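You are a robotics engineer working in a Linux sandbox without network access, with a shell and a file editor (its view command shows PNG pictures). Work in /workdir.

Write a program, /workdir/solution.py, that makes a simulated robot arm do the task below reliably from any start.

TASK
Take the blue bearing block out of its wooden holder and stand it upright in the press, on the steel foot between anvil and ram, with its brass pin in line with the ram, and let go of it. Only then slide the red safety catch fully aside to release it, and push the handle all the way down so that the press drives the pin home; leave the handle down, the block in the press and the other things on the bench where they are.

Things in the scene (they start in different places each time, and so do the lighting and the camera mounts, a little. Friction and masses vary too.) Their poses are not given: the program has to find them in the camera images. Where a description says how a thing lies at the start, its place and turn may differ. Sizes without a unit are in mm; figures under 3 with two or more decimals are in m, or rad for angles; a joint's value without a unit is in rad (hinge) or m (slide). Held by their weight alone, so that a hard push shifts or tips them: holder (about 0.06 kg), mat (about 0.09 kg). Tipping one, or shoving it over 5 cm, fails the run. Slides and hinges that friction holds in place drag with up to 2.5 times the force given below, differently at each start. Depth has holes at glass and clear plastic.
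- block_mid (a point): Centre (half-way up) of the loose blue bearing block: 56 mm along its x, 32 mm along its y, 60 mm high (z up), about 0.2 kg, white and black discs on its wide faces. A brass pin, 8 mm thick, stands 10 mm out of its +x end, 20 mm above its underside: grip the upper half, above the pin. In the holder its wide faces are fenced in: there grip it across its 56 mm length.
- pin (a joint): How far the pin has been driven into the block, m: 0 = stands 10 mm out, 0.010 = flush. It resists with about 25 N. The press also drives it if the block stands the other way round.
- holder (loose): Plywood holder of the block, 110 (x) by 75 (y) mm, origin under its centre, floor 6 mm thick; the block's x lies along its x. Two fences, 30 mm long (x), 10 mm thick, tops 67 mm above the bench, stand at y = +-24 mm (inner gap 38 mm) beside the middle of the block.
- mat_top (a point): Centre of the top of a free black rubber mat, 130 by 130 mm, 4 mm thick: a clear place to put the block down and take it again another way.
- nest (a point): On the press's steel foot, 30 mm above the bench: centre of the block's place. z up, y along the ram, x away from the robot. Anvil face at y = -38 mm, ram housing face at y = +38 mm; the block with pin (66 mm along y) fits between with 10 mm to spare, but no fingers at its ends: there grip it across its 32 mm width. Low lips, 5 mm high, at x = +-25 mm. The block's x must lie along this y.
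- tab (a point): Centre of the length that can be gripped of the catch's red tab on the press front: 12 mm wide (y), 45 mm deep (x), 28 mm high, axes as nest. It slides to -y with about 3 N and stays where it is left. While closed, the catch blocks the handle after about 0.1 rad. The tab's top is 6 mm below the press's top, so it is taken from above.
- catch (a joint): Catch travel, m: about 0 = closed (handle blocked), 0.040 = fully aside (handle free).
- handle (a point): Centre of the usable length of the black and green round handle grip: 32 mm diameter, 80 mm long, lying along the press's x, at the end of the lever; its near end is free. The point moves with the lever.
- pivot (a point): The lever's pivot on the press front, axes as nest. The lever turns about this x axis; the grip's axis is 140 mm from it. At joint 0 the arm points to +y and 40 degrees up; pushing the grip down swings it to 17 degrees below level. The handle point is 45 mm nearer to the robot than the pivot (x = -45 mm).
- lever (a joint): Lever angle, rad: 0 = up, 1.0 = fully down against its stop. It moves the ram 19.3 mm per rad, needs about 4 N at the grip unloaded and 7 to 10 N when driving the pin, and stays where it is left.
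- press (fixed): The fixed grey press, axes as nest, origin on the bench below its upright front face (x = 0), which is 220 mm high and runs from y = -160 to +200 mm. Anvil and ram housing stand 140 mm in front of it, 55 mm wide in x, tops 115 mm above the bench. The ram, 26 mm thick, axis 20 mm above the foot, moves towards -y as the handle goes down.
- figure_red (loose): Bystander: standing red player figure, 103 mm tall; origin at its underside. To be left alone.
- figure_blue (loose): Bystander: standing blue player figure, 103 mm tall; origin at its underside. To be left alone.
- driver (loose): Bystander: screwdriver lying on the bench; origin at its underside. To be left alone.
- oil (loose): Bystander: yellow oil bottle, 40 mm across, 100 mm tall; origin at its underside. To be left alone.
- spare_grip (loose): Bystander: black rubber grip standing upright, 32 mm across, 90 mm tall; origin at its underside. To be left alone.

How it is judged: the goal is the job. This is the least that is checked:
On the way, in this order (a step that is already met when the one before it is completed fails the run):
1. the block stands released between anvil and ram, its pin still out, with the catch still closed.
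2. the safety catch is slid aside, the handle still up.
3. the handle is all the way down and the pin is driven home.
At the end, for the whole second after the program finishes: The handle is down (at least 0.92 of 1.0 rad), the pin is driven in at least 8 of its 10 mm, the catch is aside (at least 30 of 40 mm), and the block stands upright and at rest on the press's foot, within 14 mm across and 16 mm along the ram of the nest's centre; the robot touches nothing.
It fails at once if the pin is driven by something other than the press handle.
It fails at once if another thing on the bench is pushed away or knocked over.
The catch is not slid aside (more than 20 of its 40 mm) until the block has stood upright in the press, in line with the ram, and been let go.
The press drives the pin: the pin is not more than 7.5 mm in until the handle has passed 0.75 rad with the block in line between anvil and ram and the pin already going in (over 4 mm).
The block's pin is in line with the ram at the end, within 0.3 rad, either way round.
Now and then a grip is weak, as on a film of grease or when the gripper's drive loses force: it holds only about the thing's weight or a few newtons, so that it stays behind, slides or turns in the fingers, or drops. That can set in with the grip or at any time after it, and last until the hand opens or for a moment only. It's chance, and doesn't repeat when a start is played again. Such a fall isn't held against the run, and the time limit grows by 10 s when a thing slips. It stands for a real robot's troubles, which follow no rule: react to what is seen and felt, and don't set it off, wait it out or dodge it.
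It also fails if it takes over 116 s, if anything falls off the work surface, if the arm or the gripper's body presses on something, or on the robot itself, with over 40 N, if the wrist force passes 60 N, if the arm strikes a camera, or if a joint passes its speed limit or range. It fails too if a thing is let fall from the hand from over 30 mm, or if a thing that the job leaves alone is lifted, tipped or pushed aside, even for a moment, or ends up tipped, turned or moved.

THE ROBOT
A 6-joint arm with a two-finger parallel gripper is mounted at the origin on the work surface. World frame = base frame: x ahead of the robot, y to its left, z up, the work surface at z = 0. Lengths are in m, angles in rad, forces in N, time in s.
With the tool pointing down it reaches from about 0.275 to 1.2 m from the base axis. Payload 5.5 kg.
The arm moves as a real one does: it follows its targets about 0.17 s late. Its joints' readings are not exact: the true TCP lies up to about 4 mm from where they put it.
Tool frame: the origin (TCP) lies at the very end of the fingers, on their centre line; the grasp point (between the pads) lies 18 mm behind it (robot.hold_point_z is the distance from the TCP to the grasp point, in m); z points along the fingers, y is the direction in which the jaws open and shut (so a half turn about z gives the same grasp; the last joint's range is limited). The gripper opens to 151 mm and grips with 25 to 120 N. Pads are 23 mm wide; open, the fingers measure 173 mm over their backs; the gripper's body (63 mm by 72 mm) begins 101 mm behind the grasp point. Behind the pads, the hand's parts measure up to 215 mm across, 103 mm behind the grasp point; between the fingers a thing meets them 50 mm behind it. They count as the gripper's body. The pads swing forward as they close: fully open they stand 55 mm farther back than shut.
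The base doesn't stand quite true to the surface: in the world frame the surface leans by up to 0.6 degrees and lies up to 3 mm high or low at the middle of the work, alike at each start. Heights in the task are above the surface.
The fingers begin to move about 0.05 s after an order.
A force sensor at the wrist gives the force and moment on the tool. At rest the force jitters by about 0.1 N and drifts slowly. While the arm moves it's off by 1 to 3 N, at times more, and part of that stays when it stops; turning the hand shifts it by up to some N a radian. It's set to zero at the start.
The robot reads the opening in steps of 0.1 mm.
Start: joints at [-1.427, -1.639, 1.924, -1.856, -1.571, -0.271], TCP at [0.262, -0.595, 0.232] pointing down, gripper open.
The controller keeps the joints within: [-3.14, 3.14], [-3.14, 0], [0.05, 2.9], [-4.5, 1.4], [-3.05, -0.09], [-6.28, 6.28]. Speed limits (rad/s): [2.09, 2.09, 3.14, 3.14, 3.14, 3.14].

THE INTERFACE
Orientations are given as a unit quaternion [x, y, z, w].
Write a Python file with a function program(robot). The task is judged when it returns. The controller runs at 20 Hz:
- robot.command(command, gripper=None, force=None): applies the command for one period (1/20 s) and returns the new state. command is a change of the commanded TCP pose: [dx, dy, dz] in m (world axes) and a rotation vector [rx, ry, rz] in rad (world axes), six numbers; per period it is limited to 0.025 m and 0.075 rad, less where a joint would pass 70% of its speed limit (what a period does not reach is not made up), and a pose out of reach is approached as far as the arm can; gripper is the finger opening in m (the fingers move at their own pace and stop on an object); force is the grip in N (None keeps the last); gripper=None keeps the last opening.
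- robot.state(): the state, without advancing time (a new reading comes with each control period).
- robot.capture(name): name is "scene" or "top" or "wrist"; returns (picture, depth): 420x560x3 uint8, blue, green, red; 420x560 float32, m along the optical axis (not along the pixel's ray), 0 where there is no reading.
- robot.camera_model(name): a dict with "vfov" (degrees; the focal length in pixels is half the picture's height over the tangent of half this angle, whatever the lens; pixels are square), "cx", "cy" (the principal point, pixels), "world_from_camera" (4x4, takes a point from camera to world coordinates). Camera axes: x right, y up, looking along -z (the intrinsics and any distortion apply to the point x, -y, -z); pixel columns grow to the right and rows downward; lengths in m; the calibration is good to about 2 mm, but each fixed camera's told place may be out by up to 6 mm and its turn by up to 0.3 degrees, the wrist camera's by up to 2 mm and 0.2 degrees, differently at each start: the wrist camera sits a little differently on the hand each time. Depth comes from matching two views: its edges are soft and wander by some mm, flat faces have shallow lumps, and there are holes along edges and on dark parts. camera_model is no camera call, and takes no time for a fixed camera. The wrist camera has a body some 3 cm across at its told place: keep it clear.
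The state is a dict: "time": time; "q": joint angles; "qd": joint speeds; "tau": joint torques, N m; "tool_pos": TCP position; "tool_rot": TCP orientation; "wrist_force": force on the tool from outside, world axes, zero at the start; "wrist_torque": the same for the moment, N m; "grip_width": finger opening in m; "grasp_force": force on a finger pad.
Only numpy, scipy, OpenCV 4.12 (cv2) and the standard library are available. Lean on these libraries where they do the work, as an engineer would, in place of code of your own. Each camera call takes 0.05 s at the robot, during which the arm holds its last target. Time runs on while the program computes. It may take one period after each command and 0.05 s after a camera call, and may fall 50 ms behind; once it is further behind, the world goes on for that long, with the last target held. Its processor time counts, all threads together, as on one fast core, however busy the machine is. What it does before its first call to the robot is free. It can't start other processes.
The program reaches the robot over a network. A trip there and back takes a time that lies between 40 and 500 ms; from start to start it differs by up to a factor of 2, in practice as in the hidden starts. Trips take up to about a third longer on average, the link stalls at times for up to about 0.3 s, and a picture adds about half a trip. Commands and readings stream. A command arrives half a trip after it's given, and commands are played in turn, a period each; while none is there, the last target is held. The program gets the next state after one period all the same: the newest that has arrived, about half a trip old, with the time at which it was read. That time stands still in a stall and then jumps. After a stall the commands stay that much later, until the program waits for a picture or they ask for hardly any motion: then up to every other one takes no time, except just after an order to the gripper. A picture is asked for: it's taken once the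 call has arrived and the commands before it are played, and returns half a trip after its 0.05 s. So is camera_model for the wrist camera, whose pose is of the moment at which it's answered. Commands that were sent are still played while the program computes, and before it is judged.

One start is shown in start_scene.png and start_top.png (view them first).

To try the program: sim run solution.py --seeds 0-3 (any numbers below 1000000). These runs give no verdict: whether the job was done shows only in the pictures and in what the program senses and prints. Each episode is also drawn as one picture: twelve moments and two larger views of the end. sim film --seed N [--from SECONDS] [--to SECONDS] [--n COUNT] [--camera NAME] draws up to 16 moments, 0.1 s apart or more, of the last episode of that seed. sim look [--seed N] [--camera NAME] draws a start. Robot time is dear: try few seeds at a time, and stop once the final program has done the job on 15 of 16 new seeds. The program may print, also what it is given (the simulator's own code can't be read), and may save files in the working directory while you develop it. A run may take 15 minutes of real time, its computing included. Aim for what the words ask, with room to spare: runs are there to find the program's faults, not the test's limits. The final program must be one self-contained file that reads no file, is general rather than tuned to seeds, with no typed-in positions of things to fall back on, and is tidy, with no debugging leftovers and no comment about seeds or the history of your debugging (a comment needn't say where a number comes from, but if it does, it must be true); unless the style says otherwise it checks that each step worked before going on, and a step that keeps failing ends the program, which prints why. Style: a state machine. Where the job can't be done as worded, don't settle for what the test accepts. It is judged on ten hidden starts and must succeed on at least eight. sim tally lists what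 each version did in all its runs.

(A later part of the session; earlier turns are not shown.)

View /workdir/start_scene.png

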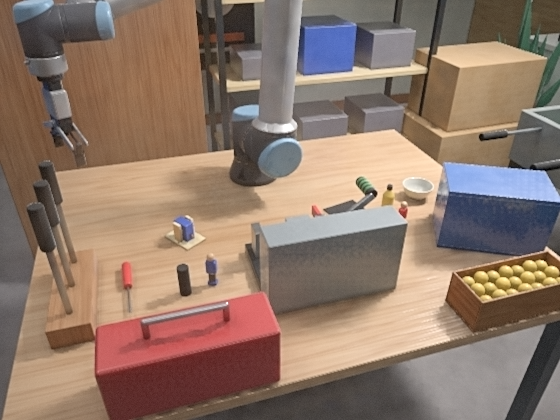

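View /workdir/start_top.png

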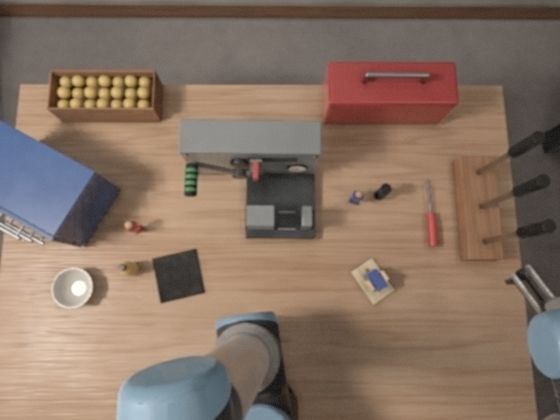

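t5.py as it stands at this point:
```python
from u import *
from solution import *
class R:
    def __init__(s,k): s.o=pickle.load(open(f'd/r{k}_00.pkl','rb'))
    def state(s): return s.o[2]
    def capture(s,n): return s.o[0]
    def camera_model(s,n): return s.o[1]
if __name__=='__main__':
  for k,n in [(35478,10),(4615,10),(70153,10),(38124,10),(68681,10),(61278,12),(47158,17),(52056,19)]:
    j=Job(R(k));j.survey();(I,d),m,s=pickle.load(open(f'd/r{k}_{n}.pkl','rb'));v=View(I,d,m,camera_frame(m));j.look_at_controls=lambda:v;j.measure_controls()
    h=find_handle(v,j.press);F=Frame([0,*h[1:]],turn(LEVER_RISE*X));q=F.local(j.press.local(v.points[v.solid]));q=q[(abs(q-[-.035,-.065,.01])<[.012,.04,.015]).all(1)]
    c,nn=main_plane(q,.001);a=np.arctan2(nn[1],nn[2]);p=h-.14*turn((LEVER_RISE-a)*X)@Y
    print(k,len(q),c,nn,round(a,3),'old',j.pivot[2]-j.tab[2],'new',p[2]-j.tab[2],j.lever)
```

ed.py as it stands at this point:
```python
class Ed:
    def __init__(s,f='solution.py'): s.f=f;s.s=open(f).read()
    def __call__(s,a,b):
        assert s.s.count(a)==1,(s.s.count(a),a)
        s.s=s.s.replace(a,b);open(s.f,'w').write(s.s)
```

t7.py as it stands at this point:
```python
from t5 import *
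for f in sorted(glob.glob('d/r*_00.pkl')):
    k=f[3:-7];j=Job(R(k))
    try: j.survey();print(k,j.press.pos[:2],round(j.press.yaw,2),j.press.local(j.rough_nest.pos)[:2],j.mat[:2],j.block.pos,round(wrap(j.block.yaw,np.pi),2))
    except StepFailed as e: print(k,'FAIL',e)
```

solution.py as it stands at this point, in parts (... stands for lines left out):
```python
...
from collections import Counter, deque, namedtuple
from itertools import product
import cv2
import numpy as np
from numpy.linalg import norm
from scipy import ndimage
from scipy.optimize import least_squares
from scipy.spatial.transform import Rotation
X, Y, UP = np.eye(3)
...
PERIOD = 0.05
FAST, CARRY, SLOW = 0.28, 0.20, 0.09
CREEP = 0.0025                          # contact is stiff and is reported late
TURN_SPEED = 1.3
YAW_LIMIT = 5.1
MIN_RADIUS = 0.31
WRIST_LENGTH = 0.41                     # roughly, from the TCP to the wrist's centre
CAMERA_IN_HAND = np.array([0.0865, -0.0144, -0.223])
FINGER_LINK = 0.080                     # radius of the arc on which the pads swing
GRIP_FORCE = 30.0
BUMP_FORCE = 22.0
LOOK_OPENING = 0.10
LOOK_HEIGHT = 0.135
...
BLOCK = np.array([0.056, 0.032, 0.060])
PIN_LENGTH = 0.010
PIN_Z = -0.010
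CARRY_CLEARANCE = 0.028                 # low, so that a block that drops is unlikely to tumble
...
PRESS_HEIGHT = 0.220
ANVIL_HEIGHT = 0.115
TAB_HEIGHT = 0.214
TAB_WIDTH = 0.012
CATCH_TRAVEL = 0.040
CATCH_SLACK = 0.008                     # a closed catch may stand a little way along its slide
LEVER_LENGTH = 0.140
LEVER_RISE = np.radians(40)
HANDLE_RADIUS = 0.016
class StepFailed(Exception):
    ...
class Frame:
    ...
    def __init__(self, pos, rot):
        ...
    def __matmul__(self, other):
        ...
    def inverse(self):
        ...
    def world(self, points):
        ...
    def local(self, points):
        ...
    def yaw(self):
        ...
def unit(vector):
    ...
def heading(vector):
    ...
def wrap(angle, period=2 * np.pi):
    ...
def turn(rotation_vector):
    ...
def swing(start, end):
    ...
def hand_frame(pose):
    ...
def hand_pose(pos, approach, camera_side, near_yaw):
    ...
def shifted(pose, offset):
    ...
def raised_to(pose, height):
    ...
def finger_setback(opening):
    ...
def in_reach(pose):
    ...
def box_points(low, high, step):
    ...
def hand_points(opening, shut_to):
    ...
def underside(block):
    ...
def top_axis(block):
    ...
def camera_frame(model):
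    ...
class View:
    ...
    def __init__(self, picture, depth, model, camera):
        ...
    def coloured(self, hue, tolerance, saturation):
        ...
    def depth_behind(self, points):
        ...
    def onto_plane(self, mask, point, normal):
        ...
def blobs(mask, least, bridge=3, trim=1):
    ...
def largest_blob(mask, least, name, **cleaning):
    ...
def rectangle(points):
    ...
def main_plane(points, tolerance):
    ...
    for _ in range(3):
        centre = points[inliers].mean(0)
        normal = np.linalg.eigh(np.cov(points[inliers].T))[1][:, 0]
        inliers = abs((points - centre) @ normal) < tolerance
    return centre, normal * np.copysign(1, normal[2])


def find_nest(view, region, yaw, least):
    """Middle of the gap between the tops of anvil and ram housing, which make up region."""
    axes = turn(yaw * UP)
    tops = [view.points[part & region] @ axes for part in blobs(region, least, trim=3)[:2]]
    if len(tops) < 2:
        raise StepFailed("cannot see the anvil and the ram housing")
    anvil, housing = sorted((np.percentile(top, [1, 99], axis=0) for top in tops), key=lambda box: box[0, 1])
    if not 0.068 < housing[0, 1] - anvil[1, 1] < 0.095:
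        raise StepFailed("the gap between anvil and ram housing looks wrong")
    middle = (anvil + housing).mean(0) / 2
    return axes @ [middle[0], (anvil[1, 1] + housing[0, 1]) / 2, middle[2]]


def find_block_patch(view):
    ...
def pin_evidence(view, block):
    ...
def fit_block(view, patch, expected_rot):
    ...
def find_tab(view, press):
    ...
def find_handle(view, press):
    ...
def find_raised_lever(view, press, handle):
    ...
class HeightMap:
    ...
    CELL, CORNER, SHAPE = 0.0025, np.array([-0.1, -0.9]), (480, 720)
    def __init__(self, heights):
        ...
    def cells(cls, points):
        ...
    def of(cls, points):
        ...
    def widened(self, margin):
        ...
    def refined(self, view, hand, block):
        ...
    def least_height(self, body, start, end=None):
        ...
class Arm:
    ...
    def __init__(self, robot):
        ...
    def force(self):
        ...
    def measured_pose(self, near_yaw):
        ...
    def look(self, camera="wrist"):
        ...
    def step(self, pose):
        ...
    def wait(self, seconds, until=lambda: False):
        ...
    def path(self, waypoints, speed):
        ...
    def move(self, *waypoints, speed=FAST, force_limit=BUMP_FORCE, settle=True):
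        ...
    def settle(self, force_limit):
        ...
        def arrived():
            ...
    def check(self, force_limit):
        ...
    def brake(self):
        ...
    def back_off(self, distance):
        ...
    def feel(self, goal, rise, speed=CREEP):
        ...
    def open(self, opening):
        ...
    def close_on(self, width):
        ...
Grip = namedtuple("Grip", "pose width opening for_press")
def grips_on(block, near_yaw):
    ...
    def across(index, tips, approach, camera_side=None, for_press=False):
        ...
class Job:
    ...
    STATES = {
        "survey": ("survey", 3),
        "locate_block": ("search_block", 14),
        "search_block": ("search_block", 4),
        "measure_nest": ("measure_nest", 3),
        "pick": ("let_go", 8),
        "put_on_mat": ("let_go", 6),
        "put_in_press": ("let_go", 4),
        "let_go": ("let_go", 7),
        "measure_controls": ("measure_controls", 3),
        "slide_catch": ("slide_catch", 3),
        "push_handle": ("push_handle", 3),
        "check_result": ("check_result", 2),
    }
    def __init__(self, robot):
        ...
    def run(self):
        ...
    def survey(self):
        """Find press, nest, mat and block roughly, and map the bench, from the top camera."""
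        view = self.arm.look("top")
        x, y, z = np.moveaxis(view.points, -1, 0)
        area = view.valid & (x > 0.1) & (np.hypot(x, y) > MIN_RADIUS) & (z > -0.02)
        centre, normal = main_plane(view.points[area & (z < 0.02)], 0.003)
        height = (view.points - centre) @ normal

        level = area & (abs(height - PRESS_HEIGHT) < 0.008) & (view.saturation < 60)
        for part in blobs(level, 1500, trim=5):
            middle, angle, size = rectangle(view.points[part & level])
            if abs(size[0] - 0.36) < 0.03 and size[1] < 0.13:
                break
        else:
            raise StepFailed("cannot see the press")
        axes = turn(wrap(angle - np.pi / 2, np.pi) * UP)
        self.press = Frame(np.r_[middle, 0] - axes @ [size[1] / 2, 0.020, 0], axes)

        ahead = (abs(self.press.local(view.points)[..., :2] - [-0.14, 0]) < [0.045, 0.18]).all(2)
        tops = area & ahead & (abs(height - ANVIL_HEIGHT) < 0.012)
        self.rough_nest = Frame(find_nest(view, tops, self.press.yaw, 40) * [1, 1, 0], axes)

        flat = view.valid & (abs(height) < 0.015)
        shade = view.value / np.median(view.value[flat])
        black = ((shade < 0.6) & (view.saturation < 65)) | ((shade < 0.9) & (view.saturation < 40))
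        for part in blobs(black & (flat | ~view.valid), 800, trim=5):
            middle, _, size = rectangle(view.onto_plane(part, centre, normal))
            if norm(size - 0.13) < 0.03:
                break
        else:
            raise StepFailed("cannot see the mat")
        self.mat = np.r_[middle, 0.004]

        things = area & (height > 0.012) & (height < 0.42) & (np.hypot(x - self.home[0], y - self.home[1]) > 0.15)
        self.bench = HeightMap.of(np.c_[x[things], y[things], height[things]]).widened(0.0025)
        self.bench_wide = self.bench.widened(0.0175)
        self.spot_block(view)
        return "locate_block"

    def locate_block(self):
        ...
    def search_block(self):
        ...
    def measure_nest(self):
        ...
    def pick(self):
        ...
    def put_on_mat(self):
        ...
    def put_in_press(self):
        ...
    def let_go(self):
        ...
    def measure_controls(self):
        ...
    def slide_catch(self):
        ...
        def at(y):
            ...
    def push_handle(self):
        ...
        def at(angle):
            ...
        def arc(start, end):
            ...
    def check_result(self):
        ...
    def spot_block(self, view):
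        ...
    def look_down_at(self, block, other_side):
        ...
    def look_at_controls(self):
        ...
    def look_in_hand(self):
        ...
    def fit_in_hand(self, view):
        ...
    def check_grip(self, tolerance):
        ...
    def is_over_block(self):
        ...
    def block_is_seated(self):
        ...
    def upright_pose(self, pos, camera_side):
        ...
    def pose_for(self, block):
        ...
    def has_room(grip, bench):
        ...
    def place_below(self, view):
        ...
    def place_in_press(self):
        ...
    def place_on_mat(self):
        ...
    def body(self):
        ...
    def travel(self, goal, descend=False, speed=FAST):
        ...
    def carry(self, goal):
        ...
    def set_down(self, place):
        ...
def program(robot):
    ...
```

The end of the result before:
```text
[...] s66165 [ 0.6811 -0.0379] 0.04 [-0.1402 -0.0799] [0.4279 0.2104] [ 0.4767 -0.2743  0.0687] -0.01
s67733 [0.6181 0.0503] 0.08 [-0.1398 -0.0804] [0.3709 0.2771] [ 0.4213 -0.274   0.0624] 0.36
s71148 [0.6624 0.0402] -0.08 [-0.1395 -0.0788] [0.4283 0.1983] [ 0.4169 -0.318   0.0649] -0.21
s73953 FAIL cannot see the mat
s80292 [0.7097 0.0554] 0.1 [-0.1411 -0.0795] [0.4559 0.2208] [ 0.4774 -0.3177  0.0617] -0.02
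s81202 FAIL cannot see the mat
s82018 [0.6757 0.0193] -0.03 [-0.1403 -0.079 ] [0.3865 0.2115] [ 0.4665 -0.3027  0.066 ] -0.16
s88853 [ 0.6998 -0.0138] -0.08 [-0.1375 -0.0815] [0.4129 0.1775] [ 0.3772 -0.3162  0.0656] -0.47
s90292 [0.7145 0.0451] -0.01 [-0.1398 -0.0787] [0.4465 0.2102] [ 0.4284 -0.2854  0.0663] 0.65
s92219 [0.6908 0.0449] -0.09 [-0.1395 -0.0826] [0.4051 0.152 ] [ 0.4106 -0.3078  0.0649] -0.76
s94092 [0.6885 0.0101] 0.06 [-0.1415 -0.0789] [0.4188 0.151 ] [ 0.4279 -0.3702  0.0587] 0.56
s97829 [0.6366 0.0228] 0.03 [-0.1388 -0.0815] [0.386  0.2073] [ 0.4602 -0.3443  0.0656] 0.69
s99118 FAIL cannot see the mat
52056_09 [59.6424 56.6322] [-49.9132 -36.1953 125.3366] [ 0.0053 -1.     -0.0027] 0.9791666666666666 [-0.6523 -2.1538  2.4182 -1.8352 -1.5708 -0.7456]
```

```bash
cd /workdir; cat > t8.py <<'E'
from t5 import *
A=[]
for k in 's10944 s12642 s1550 s33807 s39950 s73953 s81202 s99118'.split():
    (I,d),m,s=R(k).o;v=View(I,d,m,camera_frame(m));flat=v.valid&(abs(v.points[...,2])<.015);sh=v.value/np.median(v.value[flat]);print(np.median(v.saturation[flat]))
    b=(((sh<.6)&(v.saturation<65))|((sh<.9)&(v.saturation<40)))&(flat|~v.valid)
    A.append(np.vstack([I[130:340,90:300],np.dstack([b*255]*3).astype('u1')[130:340,90:300]]))
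cv2.imwrite('m.png',np.hstack(A))
E
python3 t8.py
```

View /workdir/m.png

```text
82.0
87.0
89.0
78.0
87.0
86.0
85.0
85.0
```

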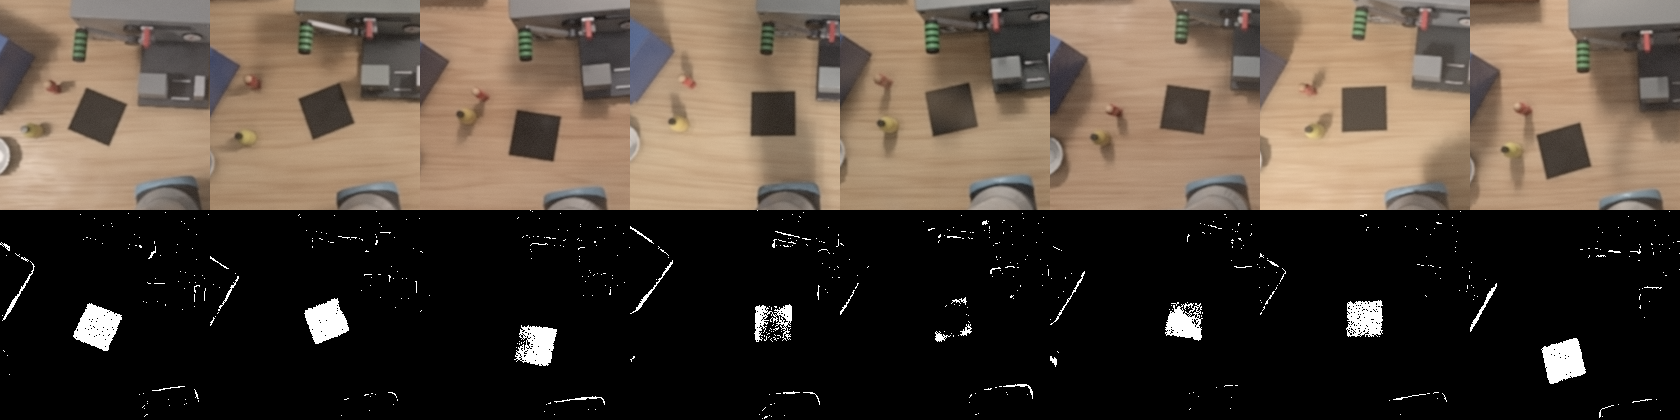

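```bash
cd /workdir; python3 - <<'E'
from ed import *
rep=Ed()
a=rep.s.index("        level = area & (abs(height - PRESS_HEIGHT)");b=rep.s.index("        things = area &")
rep(rep.s[a:b],'''        self.press = find_press(view, area & (abs(height - PRESS_HEIGHT) < 0.008))
        ahead = (abs(self.press.local(view.points)[..., :2] - [-0.14, 0]) < [0.045, 0.18]).all(2)
        tops = area & ahead & (abs(height - ANVIL_HEIGHT) < 0.012)
        self.rough_nest = Frame(find_nest(view, tops, self.press.yaw, 40) * [1, 1, 0], self.press.rot)
        self.mat = np.r_[find_mat(view, view.valid & (abs(height) < 0.02), centre, normal), MAT_HEIGHT]

''')
rep('''def find_nest(view''','''def find_press(view, level):
    """The press's frame, from its grey top, which is among the pixels of level."""
    grey = level & (view.saturation < 60)
    for part in blobs(grey, 1500, trim=5):
        middle, angle, (length, width) = rectangle(view.points[part & grey])
        if abs(length - 0.36) < 0.03 and width < 0.13:
            axes = turn(wrap(angle - np.pi / 2, np.pi) * UP)
            return Frame(np.r_[middle, 0] - axes @ [width / 2, 0.020, 0], axes)
    raise StepFailed("cannot see the press")


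def find_mat(view, flat, bench_point, bench_normal):
    """Middle of the dark square that lies flat on the bench."""
    shade = view.value / np.median(view.value[flat])
    for limit in (0.5, 0.6, 0.4, 0.7, 0.3):
        for part in blobs((shade < limit) & (flat | ~view.valid), 800, trim=7):
            middle, _, size = rectangle(view.onto_plane(part, bench_point, bench_normal))
            if (abs(size - MAT_SIZE) < 0.02).all():
                return middle
    raise StepFailed("cannot see the mat")


def find_nest(view''')
rep("# Press\n","# Mat\nMAT_SIZE, MAT_HEIGHT = 0.130, 0.004\n\n# Press\n")
E
python3 t7.py
```

```text
13496 [0.701  0.0706] -0.11 [-0.1382 -0.0829] [0.4642 0.2426] [ 0.4208 -0.3664  0.063 ] -0.6
35478 [ 0.7138 -0.0282] -0.12 [-0.1408 -0.0775] [0.4453 0.1038] [ 0.4476 -0.2462  0.0636] 0.34
38124 [ 0.6645 -0.0403] 0.02 [-0.1398 -0.0793] [0.3631 0.2234] [ 0.3988 -0.2965  0.0688] -0.37
4615 [0.6912 0.0279] 0.11 [-0.1409 -0.0774] [0.4334 0.1653] [ 0.4581 -0.314   0.0591] -0.13
47158 [0.6226 0.038 ] -0.02 [-0.1409 -0.0793] [0.3613 0.2387] [ 0.5094 -0.2658  0.0717] -0.26
52056 [0.6685 0.025 ] 0.06 [-0.1397 -0.0827] [0.4243 0.2386] [ 0.5057 -0.2632  0.0647] 0.61
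61278 [0.6529 0.0703] 0.07 [-0.1403 -0.0804] [0.3758 0.2051] [ 0.4408 -0.326   0.0724] -0.22
68681 [0.6906 0.0702] -0.06 [-0.1404 -0.0779] [0.3862 0.187 ] [ 0.4379 -0.2689  0.0645] 0.44
70153 [0.6913 0.0433] -0.1 [-0.14   -0.0792] [0.4414 0.1862] [ 0.4677 -0.3208  0.0684] -0.65
7800 [0.6629 0.0048] -0.05 [-0.1401 -0.08  ] [0.3613 0.2506] [ 0.4331 -0.3211  0.0632] -0.63
s10944 [0.639  0.0675] -0.08 [-0.1383 -0.0816] [0.4299 0.2365] [ 0.3791 -0.3508  0.0727] 0.44
s12642 [0.6928 0.0177] -0.05 [-0.1385 -0.0797] [0.477  0.1684] [ 0.4238 -0.3323  0.0713] 0.08
s1550 [0.6947 0.0127] 0.09 [-0.1398 -0.0799] [0.4038 0.1674] [ 0.4053 -0.2998  0.0679] 0.37
s2242 [0.6347 0.0401] 0.1 [-0.14   -0.0803] [0.4196 0.2029] [ 0.4595 -0.3351  0.0668] -0.23
s26714 [0.673 0.027] -0.01 [-0.1386 -0.0831] [0.4148 0.1531] [ 0.4882 -0.3077  0.0609] -0.43
s27709 [0.6483 0.0883] 0.0 [-0.14   -0.0839] [0.409  0.2262] [ 0.379  -0.2491  0.0615] 0.31
s32289 [0.6511 0.088 ] 0.12 [-0.1414 -0.0808] [0.3658 0.2306] [ 0.4433 -0.3324  0.0631] 0.64
s33807 [ 0.6883 -0.0408] 0.03 [-0.1396 -0.0781] [0.4559 0.1127] [ 0.4398 -0.2738  0.0682] -0.5
s34923 [0.6727 0.0969] -0.11 [-0.1394 -0.0808] [0.4359 0.2289] [ 0.4388 -0.3415  0.0624] -0.29
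s38003 [ 0.6471 -0.0083] -0.03 [-0.1397 -0.0773] [0.468  0.1991] [ 0.4266 -0.3775  0.0673] 0.48
s39786 [0.6561 0.0261] -0.08 [-0.1395 -0.0825] [0.3997 0.2277] [ 0.4183 -0.4035  0.0681] 0.52
s39950 [0.6788 0.0439] 0.07 [-0.1371 -0.0806] [0.4501 0.1894] [ 0.3828 -0.3674  0.0685] -0.2
s42353 [0.7002 0.0322] -0.01 [-0.1383 -0.0822] [0.4324 0.1825] [ 0.4112 -0.3681  0.0641] -0.06
s46620 [0.6746 0.0149] 0.05 [-0.1392 -0.0814] [0.4305 0.1811] [ 0.3939 -0.3157  0.0667] -0.06
s49328 [0.6474 0.0238] 0.05 [-0.1375 -0.0824] [0.4442 0.15  ] [ 0.475  -0.3254  0.0692] 0.02
s51841 [0.6422 0.0812] -0.04 [-0.1405 -0.0809] [0.3736 0.1786] [ 0.4289 -0.3027  0.0619] 0.06
s55997 [ 0.6468 -0.0258] 0.02 [-0.1397 -0.078 ] [0.4355 0.113 ] [ 0.375  -0.3426  0.0693] -0.39
s66165 [ 0.6811 -0.0379] 0.04 [-0.1402 -0.0799] [0.4281 0.2108] [ 0.4767 -0.2743  0.0687] -0.01
s67733 [0.6181 0.0503] 0.08 [-0.1398 -0.0804] [0.3709 0.2769] [ 0.4213 -0.274   0.0624] 0.36
s71148 [0.6624 0.0402] -0.08 [-0.1395 -0.0788] [0.4288 0.1991] [ 0.4169 -0.318   0.0649] -0.21
s73953 [ 0.6842 -0.0552] -0.08 [-0.1402 -0.0783] [0.4478 0.1295] [ 0.4108 -0.2818  0.0707] -0.61
s80292 [0.7097 0.0554] 0.1 [-0.1411 -0.0795] [0.455  0.2209] [ 0.4774 -0.3177  0.0617] -0.02
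s81202 [ 0.7055 -0.0093] -0.11 [-0.138  -0.0801] [0.471  0.1871] [ 0.4868 -0.3353  0.065 ] 0.46
s82018 [0.6757 0.0193] -0.03 [-0.1403 -0.079 ] [0.3867 0.2118] [ 0.4665 -0.3027  0.066 ] -0.16
s88853 [ 0.6998 -0.0138] -0.08 [-0.1375 -0.0815] [0.4115 0.1776] [ 0.3772 -0.3162  0.0656] -0.47
s90292 [0.7145 0.0451] -0.01 [-0.1398 -0.0787] [0.4466 0.2108] [ 0.4284 -0.2854  0.0663] 0.65
s92219 [0.6908 0.0449] -0.09 [-0.1395 -0.0826] [0.4032 0.152 ] [ 0.4106 -0.3078  0.0649] -0.76
s94092 [0.6885 0.0101] 0.06 [-0.1415 -0.0789] [0.4194 0.1492] [ 0.4279 -0.3702  0.0587] 0.56
s97829 [0.6366 0.0228] 0.03 [-0.1388 -0.0815] [0.3849 0.2073] [ 0.4602 -0.3443  0.0656] 0.69
s99118 [ 0.6584 -0.0267] 0.01 [-0.1377 -0.0794] [0.3719 0.2278] [ 0.4608 -0.3505  0.0674] -0.1
```

```bash
cd /workdir; cat > t9.py <<'E'
from t5 import *
for f in sorted(glob.glob('d/r*_00.pkl')):
    k=f[3:-7];j=Job(R(k));j.survey();j.block.pos[2]=.038;b=j.block
    j.grip=g=list(grips_on(b,-1.2));j.grip=g=[x for x in g if x.width==.056][0];j.in_hand=hand_frame(g.pose).inverse()@b;j.arm.pose=g.pose
    p=j.place_on_mat();j.block=hand_frame(p)@j.in_hand;g2=next(grips_on(j.block,p[5]));j.in_hand=hand_frame(g2.pose).inverse()@j.block;j.arm.pose=g2.pose
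    j.nest=j.rough_nest;j.nest.pos[2]=.032;q=shifted(j.place_in_press(),-.105*j.nest.rot[:,0]);j.arm.state['grip_width']=.032
    print(k,np.r_[g.pose[5],p[5],g2.pose[5],q[5]].round(2),round(j.bench_wide.least_height(j.body(),g2.pose,q),3),round(norm(q[:2]),2),end=' | ')
E
python3 t9.py; sed -n '/^class Job/,$p' solution.py
```

```text
13496 [-2.17 -3.22 -4.79 -4.82] 0.043 0.45 | 35478 [-1.23 -0.19  1.39  1.45] 0.03 0.47 | 38124 [-1.94 -2.98 -4.55 -4.69] 0.044 0.44 | 4615 [-1.7  -3.01 -4.58 -4.6 ] 0.03 0.46 | 47158 [-1.83 -3.14 -4.71 -4.73] 0.03 0.38 | 52056 [-0.96  0.09  1.66  1.63] 0.044 0.44 | 61278 [-1.79 -3.1  -4.67 -4.65] 0.044 0.41 | 68681 [-1.13 -0.08  1.49  1.51] 0.044 0.44 | 70153 [-2.22 -3.27 -4.84 -4.81] 0.03 0.44 | 7800 [-2.2  -2.99 -4.56 -4.77] 0.03 0.42 | s10944 [-1.14  0.7   2.27  1.49] 0.055 0.39 | s12642 [-1.49  0.86  2.43  1.52] 0.054 0.45 | s1550 [-1.2   0.11  1.68  1.66] 0.043 0.47 | s2242 [-1.8  -2.85 -4.42 -4.61] 0.064 0.41 | s26714 [-2.   -3.05 -4.62 -4.73] 0.043 0.43 | s27709 [-1.26 -0.74  0.83  1.57] 0.043 0.4 | s32289 [-0.93 -0.66  0.91  1.69] 0.046 0.42 | s33807 [-2.07 -3.12 -4.69 -4.68] 0.03 0.47 | s34923 [-1.86 -3.17 -4.74 -4.82] 0.045 0.42 | s38003 [-1.09  0.48  2.05  1.54] 0.13 0.41 | s39786 [-1.05 -0.27  1.3   1.49] 0.045 0.41 | s39950 [-1.77 -3.08 -4.65 -4.64] 0.054 0.45 | s42353 [-1.63 -2.94 -4.51 -4.72] 0.042 0.46 | s46620 [-1.63 -2.94 -4.51 -4.67] 0.03 0.44 | s49328 [-1.56 -3.13 -4.7  -4.67] 0.065 0.42 | s51841 [-1.51 -0.2   1.37  1.53] 0.047 0.39 | s55997 [-1.96 -3.   -4.57 -4.69] 0.059 0.42 | s66165 [-1.58 -1.05  0.52  1.61] 0.045 0.46 | s67733 [-1.21  0.1   1.67  1.65] 0.03 0.39 | s71148 [-1.78 -3.09 -4.66 -4.8 ] 0.043 0.41 | s73953 [-2.18 -3.23 -4.8  -4.79] 0.045 0.45 | s80292 [-1.59 -2.9  -4.47 -4.61] 0.045 0.48 | s81202 [-1.11 -1.11  0.46  1.46] 0.043 0.46 | s82018 [-1.73 -3.04 -4.61 -4.75] 0.045 0.43 | s88853 [-2.04 -3.08 -4.66 -4.79] 0.03 0.46 | s90292 [-0.93 -0.66  0.91  1.56] 0.043 0.47 | s92219 [-2.34 -3.12 -4.69 -4.8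 ] 0.044 0.44 | s94092 [-1.01 -0.75  0.82  1.63] 0.044 0.46 | s97829 [-0.88  0.43  2.    1.6 ] 0.045 0.4 | s99118 [-1.67 -2.98 -4.55 -4.7 ] 0.043 0.43 | class Job:
    """The state machine. A state is a method that returns the name of the next one."""

    # state: (state to go to when it fails, how often it may be entered)
    STATES = {
        "survey": ("survey", 3),
        "locate_block": ("search_block", 14),
        "search_block": ("search_block", 4),
        "measure_nest": ("measure_nest", 3),
        "pick": ("let_go", 8),
        "put_on_mat": ("let_go", 6),
        "put_in_press": ("let_go", 4),
        "let_go": ("let_go", 7),
        "measure_controls": ("measure_controls", 3),
        "slide_catch": ("slide_catch", 3),
        "push_handle": ("push_handle", 3),
        "check_result": ("check_result", 2),
    }

    def __init__(self, robot):
        self.arm = Arm(robot)
        self.home = self.arm.pose
        self.bench = self.bench_wide = self.bench_close = None      # height maps
        self.press = self.nest = self.block = None                  # frames in the world
        self.in_hand = None                                         # the block in the tool frame
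        self.mat = self.grip = None
        self.tab = self.tab_closed = self.pivot = None              # points in the press's frame
        self.lever = 0.0

    def run(self):
        state, visits, reason = "survey", Counter(), "the block does not end up as it should"
        while state != "done":
            fallback, allowed = self.STATES[state]
            visits[state] += 1
            if visits[state] > allowed:
                print(f"Giving up after {allowed} tries of {state}: {reason}")
                return
            print(f"{self.arm.state['time']:5.1f} s  {state}")
            try:
                state = getattr(self, state)()
            except StepFailed as failure:
                print(f"{self.arm.state['time']:5.1f} s  {state} failed: {failure}")
                state, reason = fallback, failure
        print("Done: the block is in the press and the handle is down.")

    # ---- states

    def survey(self):
        """Find press, nest, mat and block roughly, and map the bench, from the top camera."""
        view = self.arm.look("top")
        x, y, z = np.moveaxis(view.points, -1, 0)
        area = view.valid & (x > 0.1) & (np.hypot(x, y) > MIN_RADIUS) & (z > -0.02)
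        centre, normal = main_plane(view.points[area & (z < 0.02)], 0.003)
        height = (view.points - centre) @ normal

        self.press = find_press(view, area & (abs(height - PRESS_HEIGHT) < 0.008))
        ahead = (abs(self.press.local(view.points)[..., :2] - [-0.14, 0]) < [0.045, 0.18]).all(2)
        tops = area & ahead & (abs(height - ANVIL_HEIGHT) < 0.012)
        self.rough_nest = Frame(find_nest(view, tops, self.press.yaw, 40) * [1, 1, 0], self.press.rot)
        self.mat = np.r_[find_mat(view, view.valid & (abs(height) < 0.02), centre, normal), MAT_HEIGHT]

        things = area & (height > 0.012) & (height < 0.42) & (np.hypot(x - self.home[0], y - self.home[1]) > 0.15)
        self.bench = HeightMap.of(np.c_[x[things], y[things], height[things]]).widened(0.0025)
        self.bench_wide = self.bench.widened(0.0175)
        self.spot_block(view)
        return "locate_block"

    def locate_block(self):
        """Look at the block from close above, and decide what to do with it."""
        self.arm.opening = LOOK_OPENING
        for last_look in (False, True):
            view = self.look_down_at(self.block, other_side=last_look and self.is_over_block())
            try:
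                self.block = fit_block(view, find_block_patch(view), self.block.rot)
            except StepFailed:
                if last_look:
                    raise
                self.spot_block(view)
                continue
            if self.block_is_seated() or (self.is_over_block() and pin_evidence(view, self.block) > 0.1):
                break
        tilt = swing(top_axis(self.block)[1], UP)
        if norm(tilt) < 0.06:
            self.block.rot = turn(tilt) @ self.block.rot
        if self.block_is_seated():
            return "measure_controls"

        self.bench_close = self.bench.refined(view, hand_frame(self.arm.pose), self.block)
        self.grip = next((grip for grip in grips_on(self.block, self.arm.pose[5])
                          if self.has_room(grip, self.bench_close)), None)
        if self.grip is None:
            raise StepFailed("there is no room to grip the block where it lies")
        return "measure_nest" if self.grip.for_press and self.nest is None else "pick"

    def search_block(self):
        """Take the arm out of the top camera's way and look for the block on the whole bench."""
        self.travel(np.r_[self.home[:5], self.arm.pose[5]])
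        self.spot_block(self.arm.look("top"))
        return "locate_block"

    def measure_nest(self):
        """Measure the nest with the hand turned as for loading, so that the camera's errors cancel."""
        nest = self.rough_nest
        self.arm.opening = self.grip.opening
        self.travel(self.upright_pose(nest.world([0, -0.06, 0.16]), nest.rot[:, 1]))
        view = self.arm.look()
        local = nest.local(view.points)
        tops = view.valid & (abs(local - [0, 0.025, ANVIL_HEIGHT]) < [0.05, 0.12, 0.012]).all(2)
        middle = find_nest(view, tops, nest.yaw, 400)
        foot = view.solid & (abs(local - [0, 0, 0.03]) < [0.014, 0.025, 0.012]).all(2)
        if foot.sum() < 100:
            raise StepFailed("cannot see the press's foot")
        self.nest = Frame([*middle[:2], np.median(view.points[foot, 2])], nest.rot)
        return "pick"

    def pick(self):
        """Grip the block, lift it a little and check that it came along."""
        arm, grip = self.arm, self.grip
        arm.opening = grip.opening
        self.travel(shifted(grip.pose, -0.035 * hand_frame(grip.pose).rot[:, 2]), descend=True)
        arm.move(grip.pose, speed=SLOW)
        arm.close_on(grip.width)
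        self.in_hand = hand_frame(arm.pose).inverse() @ self.block
        arm.move(shifted(arm.pose, CARRY_CLEARANCE * UP), speed=SLOW)
        self.check_grip(0.005)
        return "put_in_press" if grip.for_press else "put_on_mat"

    def put_on_mat(self):
        """Put the block on the mat so that the next grip takes it further."""
        place = self.place_on_mat()
        self.carry(shifted(place, CARRY_CLEARANCE * UP))
        self.set_down(self.place_below(self.look_in_hand()))
        return "locate_block"

    def put_in_press(self):
        """Slide the block in from the front, pin towards the ram, stand it on the foot and check it."""
        arm = self.arm
        front, over_lips = -0.105 * self.nest.rot[:, 0], 0.018 * UP
        self.carry(shifted(self.place_in_press(), front))
        self.check_grip(0.003)
        above = shifted(self.place_in_press(), over_lips)
        arm.move(shifted(above, 0.8 * front), above, speed=SLOW)
        self.look_in_hand()
        self.set_down(self.place_in_press())
        arm.move(raised_to(arm.pose, LOOK_HEIGHT))
        view = arm.look()
        self.block = fit_block(view, find_block_patch(view), self.block.rot)
        if not self.block_is_seated():
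            raise StepFailed("the block does not stand right in the press")
        return "measure_controls"

    def let_go(self):
        """After a slip or a bump: put down what is still in the hand, and free the hand."""
        arm = self.arm
        if self.in_hand is not None:
            self.block = hand_frame(arm.measured_pose(arm.pose[5])) @ self.in_hand
            arm.wait(0.4)
            if arm.state["grip_width"] > arm.held_width - 0.006:
                view = arm.look()
                try:
                    self.fit_in_hand(view)
                except StepFailed as failure:
                    print(f"         {failure}: allowing for the block having slid down")
                    self.in_hand.pos[2] += 0.015
                self.set_down(self.place_below(view))
        arm.open(max(arm.opening, self.grip.opening))
        self.in_hand = None
        return "locate_block"

    def measure_controls(self):
        """Measure the press's turn, the tab, and the lever with the centre of its handle's arc."""
        view = self.look_at_controls()
        local = self.press.local(view.points)
        face = view.valid & (abs(local - [0, 0.02, 0.13]) < [0.015, 0.17, 0.075]).all(2)
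        if face.sum() < 1000:
            raise StepFailed("cannot see the press's front")
        normal = main_plane(local[face], 0.001)[1]
        self.press.rot = turn(np.clip(wrap(heading(normal), np.pi), -0.04, 0.04) * UP) @ self.press.rot
        self.tab = self.tab_closed = find_tab(view, self.press)
        handle = find_handle(view, self.press)
        self.lever = find_raised_lever(view, self.press, handle)
        self.pivot = handle - LEVER_LENGTH * turn((LEVER_RISE - self.lever) * X) @ Y
        return "slide_catch"

    def slide_catch(self):
        """Take the tab between the fingers from above and slide it to its stop."""
        arm, play = self.arm, 0.006
        arm.opening = TAB_WIDTH + 2 * play

        def at(y):
            point = [self.tab[0] + 0.016, y, self.tab[2] - 0.016]
            return self.upright_pose(self.press.world(point), -self.press.rot[:, 0])

        stop = self.tab_closed[1] - CATCH_TRAVEL - play
        over_tab = shifted(at(self.tab[1]), 0.03 * UP)
        at_stop = False
        try:
            arm.move(raised_to(over_tab, arm.pose[2] - 0.02), over_tab)
            arm.move(at(self.tab[1]), speed=0.05, settle=False)
            arm.move(at(stop + CATCH_SLACK + 0.002), speed=0.035)
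            at_stop = arm.feel(at(stop - 0.008), rise=6.0, speed=2 * CREEP)
        except StepFailed as failure:
            print(f"         {failure}")
        free = shifted(arm.pose, play / 2 * self.press.rot[:, 1])
        arm.move(free, raised_to(free, over_tab[2]), speed=SLOW, settle=False)
        self.tab = find_tab(self.look_at_controls(), self.press)
        travel = self.tab_closed[1] - self.tab[1]
        print(f"         the catch is {travel * 1000:.1f} mm aside")
        if travel < CATCH_TRAVEL - (CATCH_SLACK if at_stop else 0.002):
            raise StepFailed("the catch is not fully aside")
        return "push_handle"

    def push_handle(self):
        """Push the grip round its arc with the shut fingers, which turn with it, up to its stop."""
        arm = self.arm
        arm.opening = 0.003

        def at(angle):
            _, along, above = turn((LEVER_RISE - angle) * X).T
            tips = self.press.world(self.pivot + LEVER_LENGTH * along + HANDLE_RADIUS * above)
            return hand_pose(tips, -self.press.rot @ above, -self.press.rot[:, 0], arm.pose[5])

        def arc(start, end):
            return [at(angle) for angle in np.linspace(start, end, 20)]

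        start = at(self.lever - 0.15)
        try:
            arm.move(raised_to(start, arm.pose[2] - 0.02), start)
            arm.move(*arc(self.lever - 0.15, 0.97), speed=0.035, force_limit=38.0)
            arm.feel(at(1.05), rise=8.0)
        except StepFailed as failure:
            print(f"         {failure}")
        arm.move(shifted(arm.pose, -0.03 * hand_frame(arm.pose).rot[:, 2]), speed=SLOW, settle=False)
        offset = find_handle(self.look_at_controls(), self.press) - self.pivot
        self.lever = LEVER_RISE - heading(offset[1:])
        print(f"         the handle is {self.lever:.2f} rad down")
        if self.lever < 0.96:
            raise StepFailed("the handle is not all the way down")
        return "check_result"

    def check_result(self):
        """The ram can only have gone all the way past an upright block by driving its pin in."""
        self.arm.opening = LOOK_OPENING
        self.travel(self.upright_pose(self.nest.world([0, 0, 0.22]), -self.press.rot[:, 0]))
        view = self.arm.look()
        self.block = fit_block(view, find_block_patch(view), self.block.rot)
        if not self.block_is_seated():
            raise StepFailed("the block no longer stands right in the press")
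        return "done"

    # ---- looking

    def spot_block(self, view):
        """Take the block's rough place and turn from a distant view."""
        points = view.points[find_block_patch(view)]
        top = points[points[:, 2] > np.median(points[:, 2]) - 0.006]
        self.block = Frame(np.median(top, axis=0), turn(rectangle(top)[1] * UP))

    def look_down_at(self, block, other_side):
        """A view from a side from which both of the block's ends show."""
        length = block.rot[:, 2 if top_axis(block)[0] == 0 else 0]
        yaw = self.arm.pose[5] + wrap(heading(length) + np.pi / 2 - self.arm.pose[5], np.pi)
        pose = self.upright_pose([*block.pos[:2], LOOK_HEIGHT], turn((yaw + np.pi * other_side) * UP) @ X)
        self.travel(shifted(pose, -CAMERA_IN_HAND[1] * hand_frame(pose).rot[:, 1]))
        return self.arm.look()

    def look_at_controls(self):
        self.travel(self.upright_pose(self.press.world([-0.04, 0.08, 0.30]), -self.press.rot[:, 0]))
        return self.arm.look()

    def look_in_hand(self):
        view = self.arm.look()
        self.fit_in_hand(view)
        return view

    def fit_in_hand(self, view):
        hand = view.camera @ self.arm.camera_mount.inverse()
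        expected = hand @ self.in_hand
        near = view.valid & (norm(view.points - np.float32(expected.pos), axis=2) < 0.06)
        patch = largest_blob(view.bluish & near, 500, "block in the hand") & near
        self.block = fit_block(view, patch, expected.rot)
        self.in_hand = hand.inverse() @ self.block

    def check_grip(self, tolerance):
        before = self.in_hand.pos[2]
        self.look_in_hand()
        if abs(self.in_hand.pos[2] - before) > tolerance:
            raise StepFailed("the block slid in the fingers")

    def is_over_block(self):
        return norm(self.block.pos[:2] - self.arm.pose[:2]) < 0.045

    def block_is_seated(self):
        if self.nest is None:
            return False
        block = self.nest.inverse() @ self.block
        in_place = (abs(block.pos - [0, 0, BLOCK[2] / 2]) < [0.009, 0.016, 0.004]).all()
        return in_place and block.rot[2, 2] > np.cos(0.09) and abs(block.rot[1, 0]) > np.cos(0.17)

    # ---- planning

    def upright_pose(self, pos, camera_side):
        return hand_pose(pos, -UP, camera_side, self.arm.pose[5])

    def pose_for(self, block):
        """The hand pose that brings the held block to a frame."""
        hand = block @ self.in_hand.inverse()
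        return hand_pose(hand.pos, hand.rot[:, 2], hand.rot[:, 0], self.arm.pose[5])

    @staticmethod
    def has_room(grip, bench):
        body = hand_points(grip.opening + 0.004, grip.width)
        return in_reach(grip.pose) and bench.least_height(body, grip.pose) < grip.pose[2] - 0.001

    def place_below(self, view):
        """Hand pose for the block on the surface that is seen round it."""
        block = hand_frame(self.arm.pose) @ self.in_hand
        points = view.points[view.solid]
        gaps = underside(block) - points[norm(points[:, :2] - block.pos[:2], axis=1) < 0.06, 2]
        gaps = gaps[gaps > -0.005]
        gap = np.percentile(gaps, 30) if len(gaps) > 50 else 0
        doubt = 0.004 * norm(self.arm.pose[3:5])            # a leaning hand sees heights less well
        return shifted(self.arm.pose, (doubt - gap) * UP)

    def place_in_press(self):
        """Hand pose for the block on the foot, with equal room at the anvil and at the pin."""
        seat = Frame([0, -PIN_LENGTH / 2, BLOCK[2] / 2], turn(np.pi / 2 * UP))
        pose = self.pose_for(self.nest @ seat)
        if norm(pose[3:5]) > 0.15 or self.in_hand.rot[0, 0] < 0:
            raise StepFailed("the block has turned in the fingers")
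        return pose

    def place_on_mat(self):
        """Hand pose for the block on the mat: upright if it can be, and turned to suit the next grip."""
        x, _, z = self.block.rot.T
        roomy = self.bench_wide.widened(0.025)
        for top in (z, x, top_axis(self.block)[1]):
            level = turn(swing(top, UP)) @ self.block.rot
            choices = []
            for angle in np.radians(np.arange(0, 360, 15)):
                block = Frame(self.mat, turn(angle * UP) @ level)
                block.pos[2] += self.mat[2] - underside(block)
                pose = self.pose_for(block)
                if norm(pose[3:5]) > 1.05:
                    break
                then = next(grips_on(block, pose[5]))
                grips = self.grip._replace(pose=pose), then
                if all(self.has_room(grip, self.bench_wide) for grip in grips):
                    cramped = not all(self.has_room(grip, roomy) for grip in grips)
                    to_press = abs(wrap(self.press.yaw + np.pi / 2 - then.pose[5])) * then.for_press
                    choices.append((norm(pose[3:] - self.arm.pose[3:]) + 1.5 * to_press + 2 * cramped, pose))
            if choices:
                return min(choices, key=lambda choice: choice[0])[1]
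        raise StepFailed("there is no room to put the block on the mat")

    def body(self):
        """Points of the hand, and of the block if it is held, in the tool frame."""
        width = self.arm.state["grip_width"]
        if self.in_hand is None:
            return hand_points(max(width, self.arm.opening), min(width, self.arm.opening))
        half = BLOCK / 2 - [0.002, 0.002, 0]
        return np.vstack([hand_points(width, width), self.in_hand.world(box_points(-half, half, 0.012))])

    # ---- moving

    def travel(self, goal, descend=False, speed=FAST):
        """Go over all that is in the way to goal; it ends above goal if need be, unless told to descend."""
        route = [self.arm.pose, goal]
        middle = (route[0] + goal) / 2
        if norm(middle[:2]) < MIN_RADIUS + 0.02 and norm(goal[:2] - route[0][:2]) > 0.15:
            route.insert(1, np.r_[unit(middle[:2]) * (MIN_RADIUS + 0.04), middle[2:]])
        body = self.body()
        height = max(self.bench_wide.least_height(body, *leg) for leg in zip(route, route[1:]))
        if self.in_hand is None:
            height = max(height, self.block.pos[2] + BLOCK[2] / 2) + 0.02
        else:
            height += CARRY_CLEARANCE
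        self.arm.move(*(raised_to(pose, height) for pose in route), *([goal] if descend else []), speed=speed)

    def carry(self, goal):
        """Carry the block to goal, first drawing it out sideways if that lets it stay much lower."""
        start, body = self.arm.pose, self.body()
        direct = self.bench_wide.least_height(body, start, goal)
        jaws = unit(hand_frame(start).rot[:, 1] * [1, 1, 0])
        exits = [shifted(start, distance * jaws) for distance in (0.10, -0.10, 0.13, -0.13)]
        for out in exits:
            if (in_reach(out) and self.bench_close.least_height(body, start, out) < start[2] - 0.01
                    and self.bench_wide.least_height(body, out, goal) < direct - 0.025):
                self.arm.move(out, speed=CARRY, settle=False)
                break
        self.travel(goal, descend=True, speed=CARRY)

    def set_down(self, place):
        """Lower the hand to place, or until the block touches; let go and draw the fingers back."""
        arm = self.arm
        arm.move(shifted(place, min(0.0015, arm.pose[2] - place[2]) * UP), speed=0.04, force_limit=10.0)
        arm.feel(place, rise=1.5, speed=0.6 * CREEP)
        self.block, self.in_hand = hand_frame(arm.pose) @ self.in_hand, None
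        arm.open(self.grip.opening)
        arm.move(shifted(arm.pose, -0.03 * hand_frame(arm.pose).rot[:, 2]), speed=SLOW, settle=False)


def program(robot):
    Job(robot).run()
```

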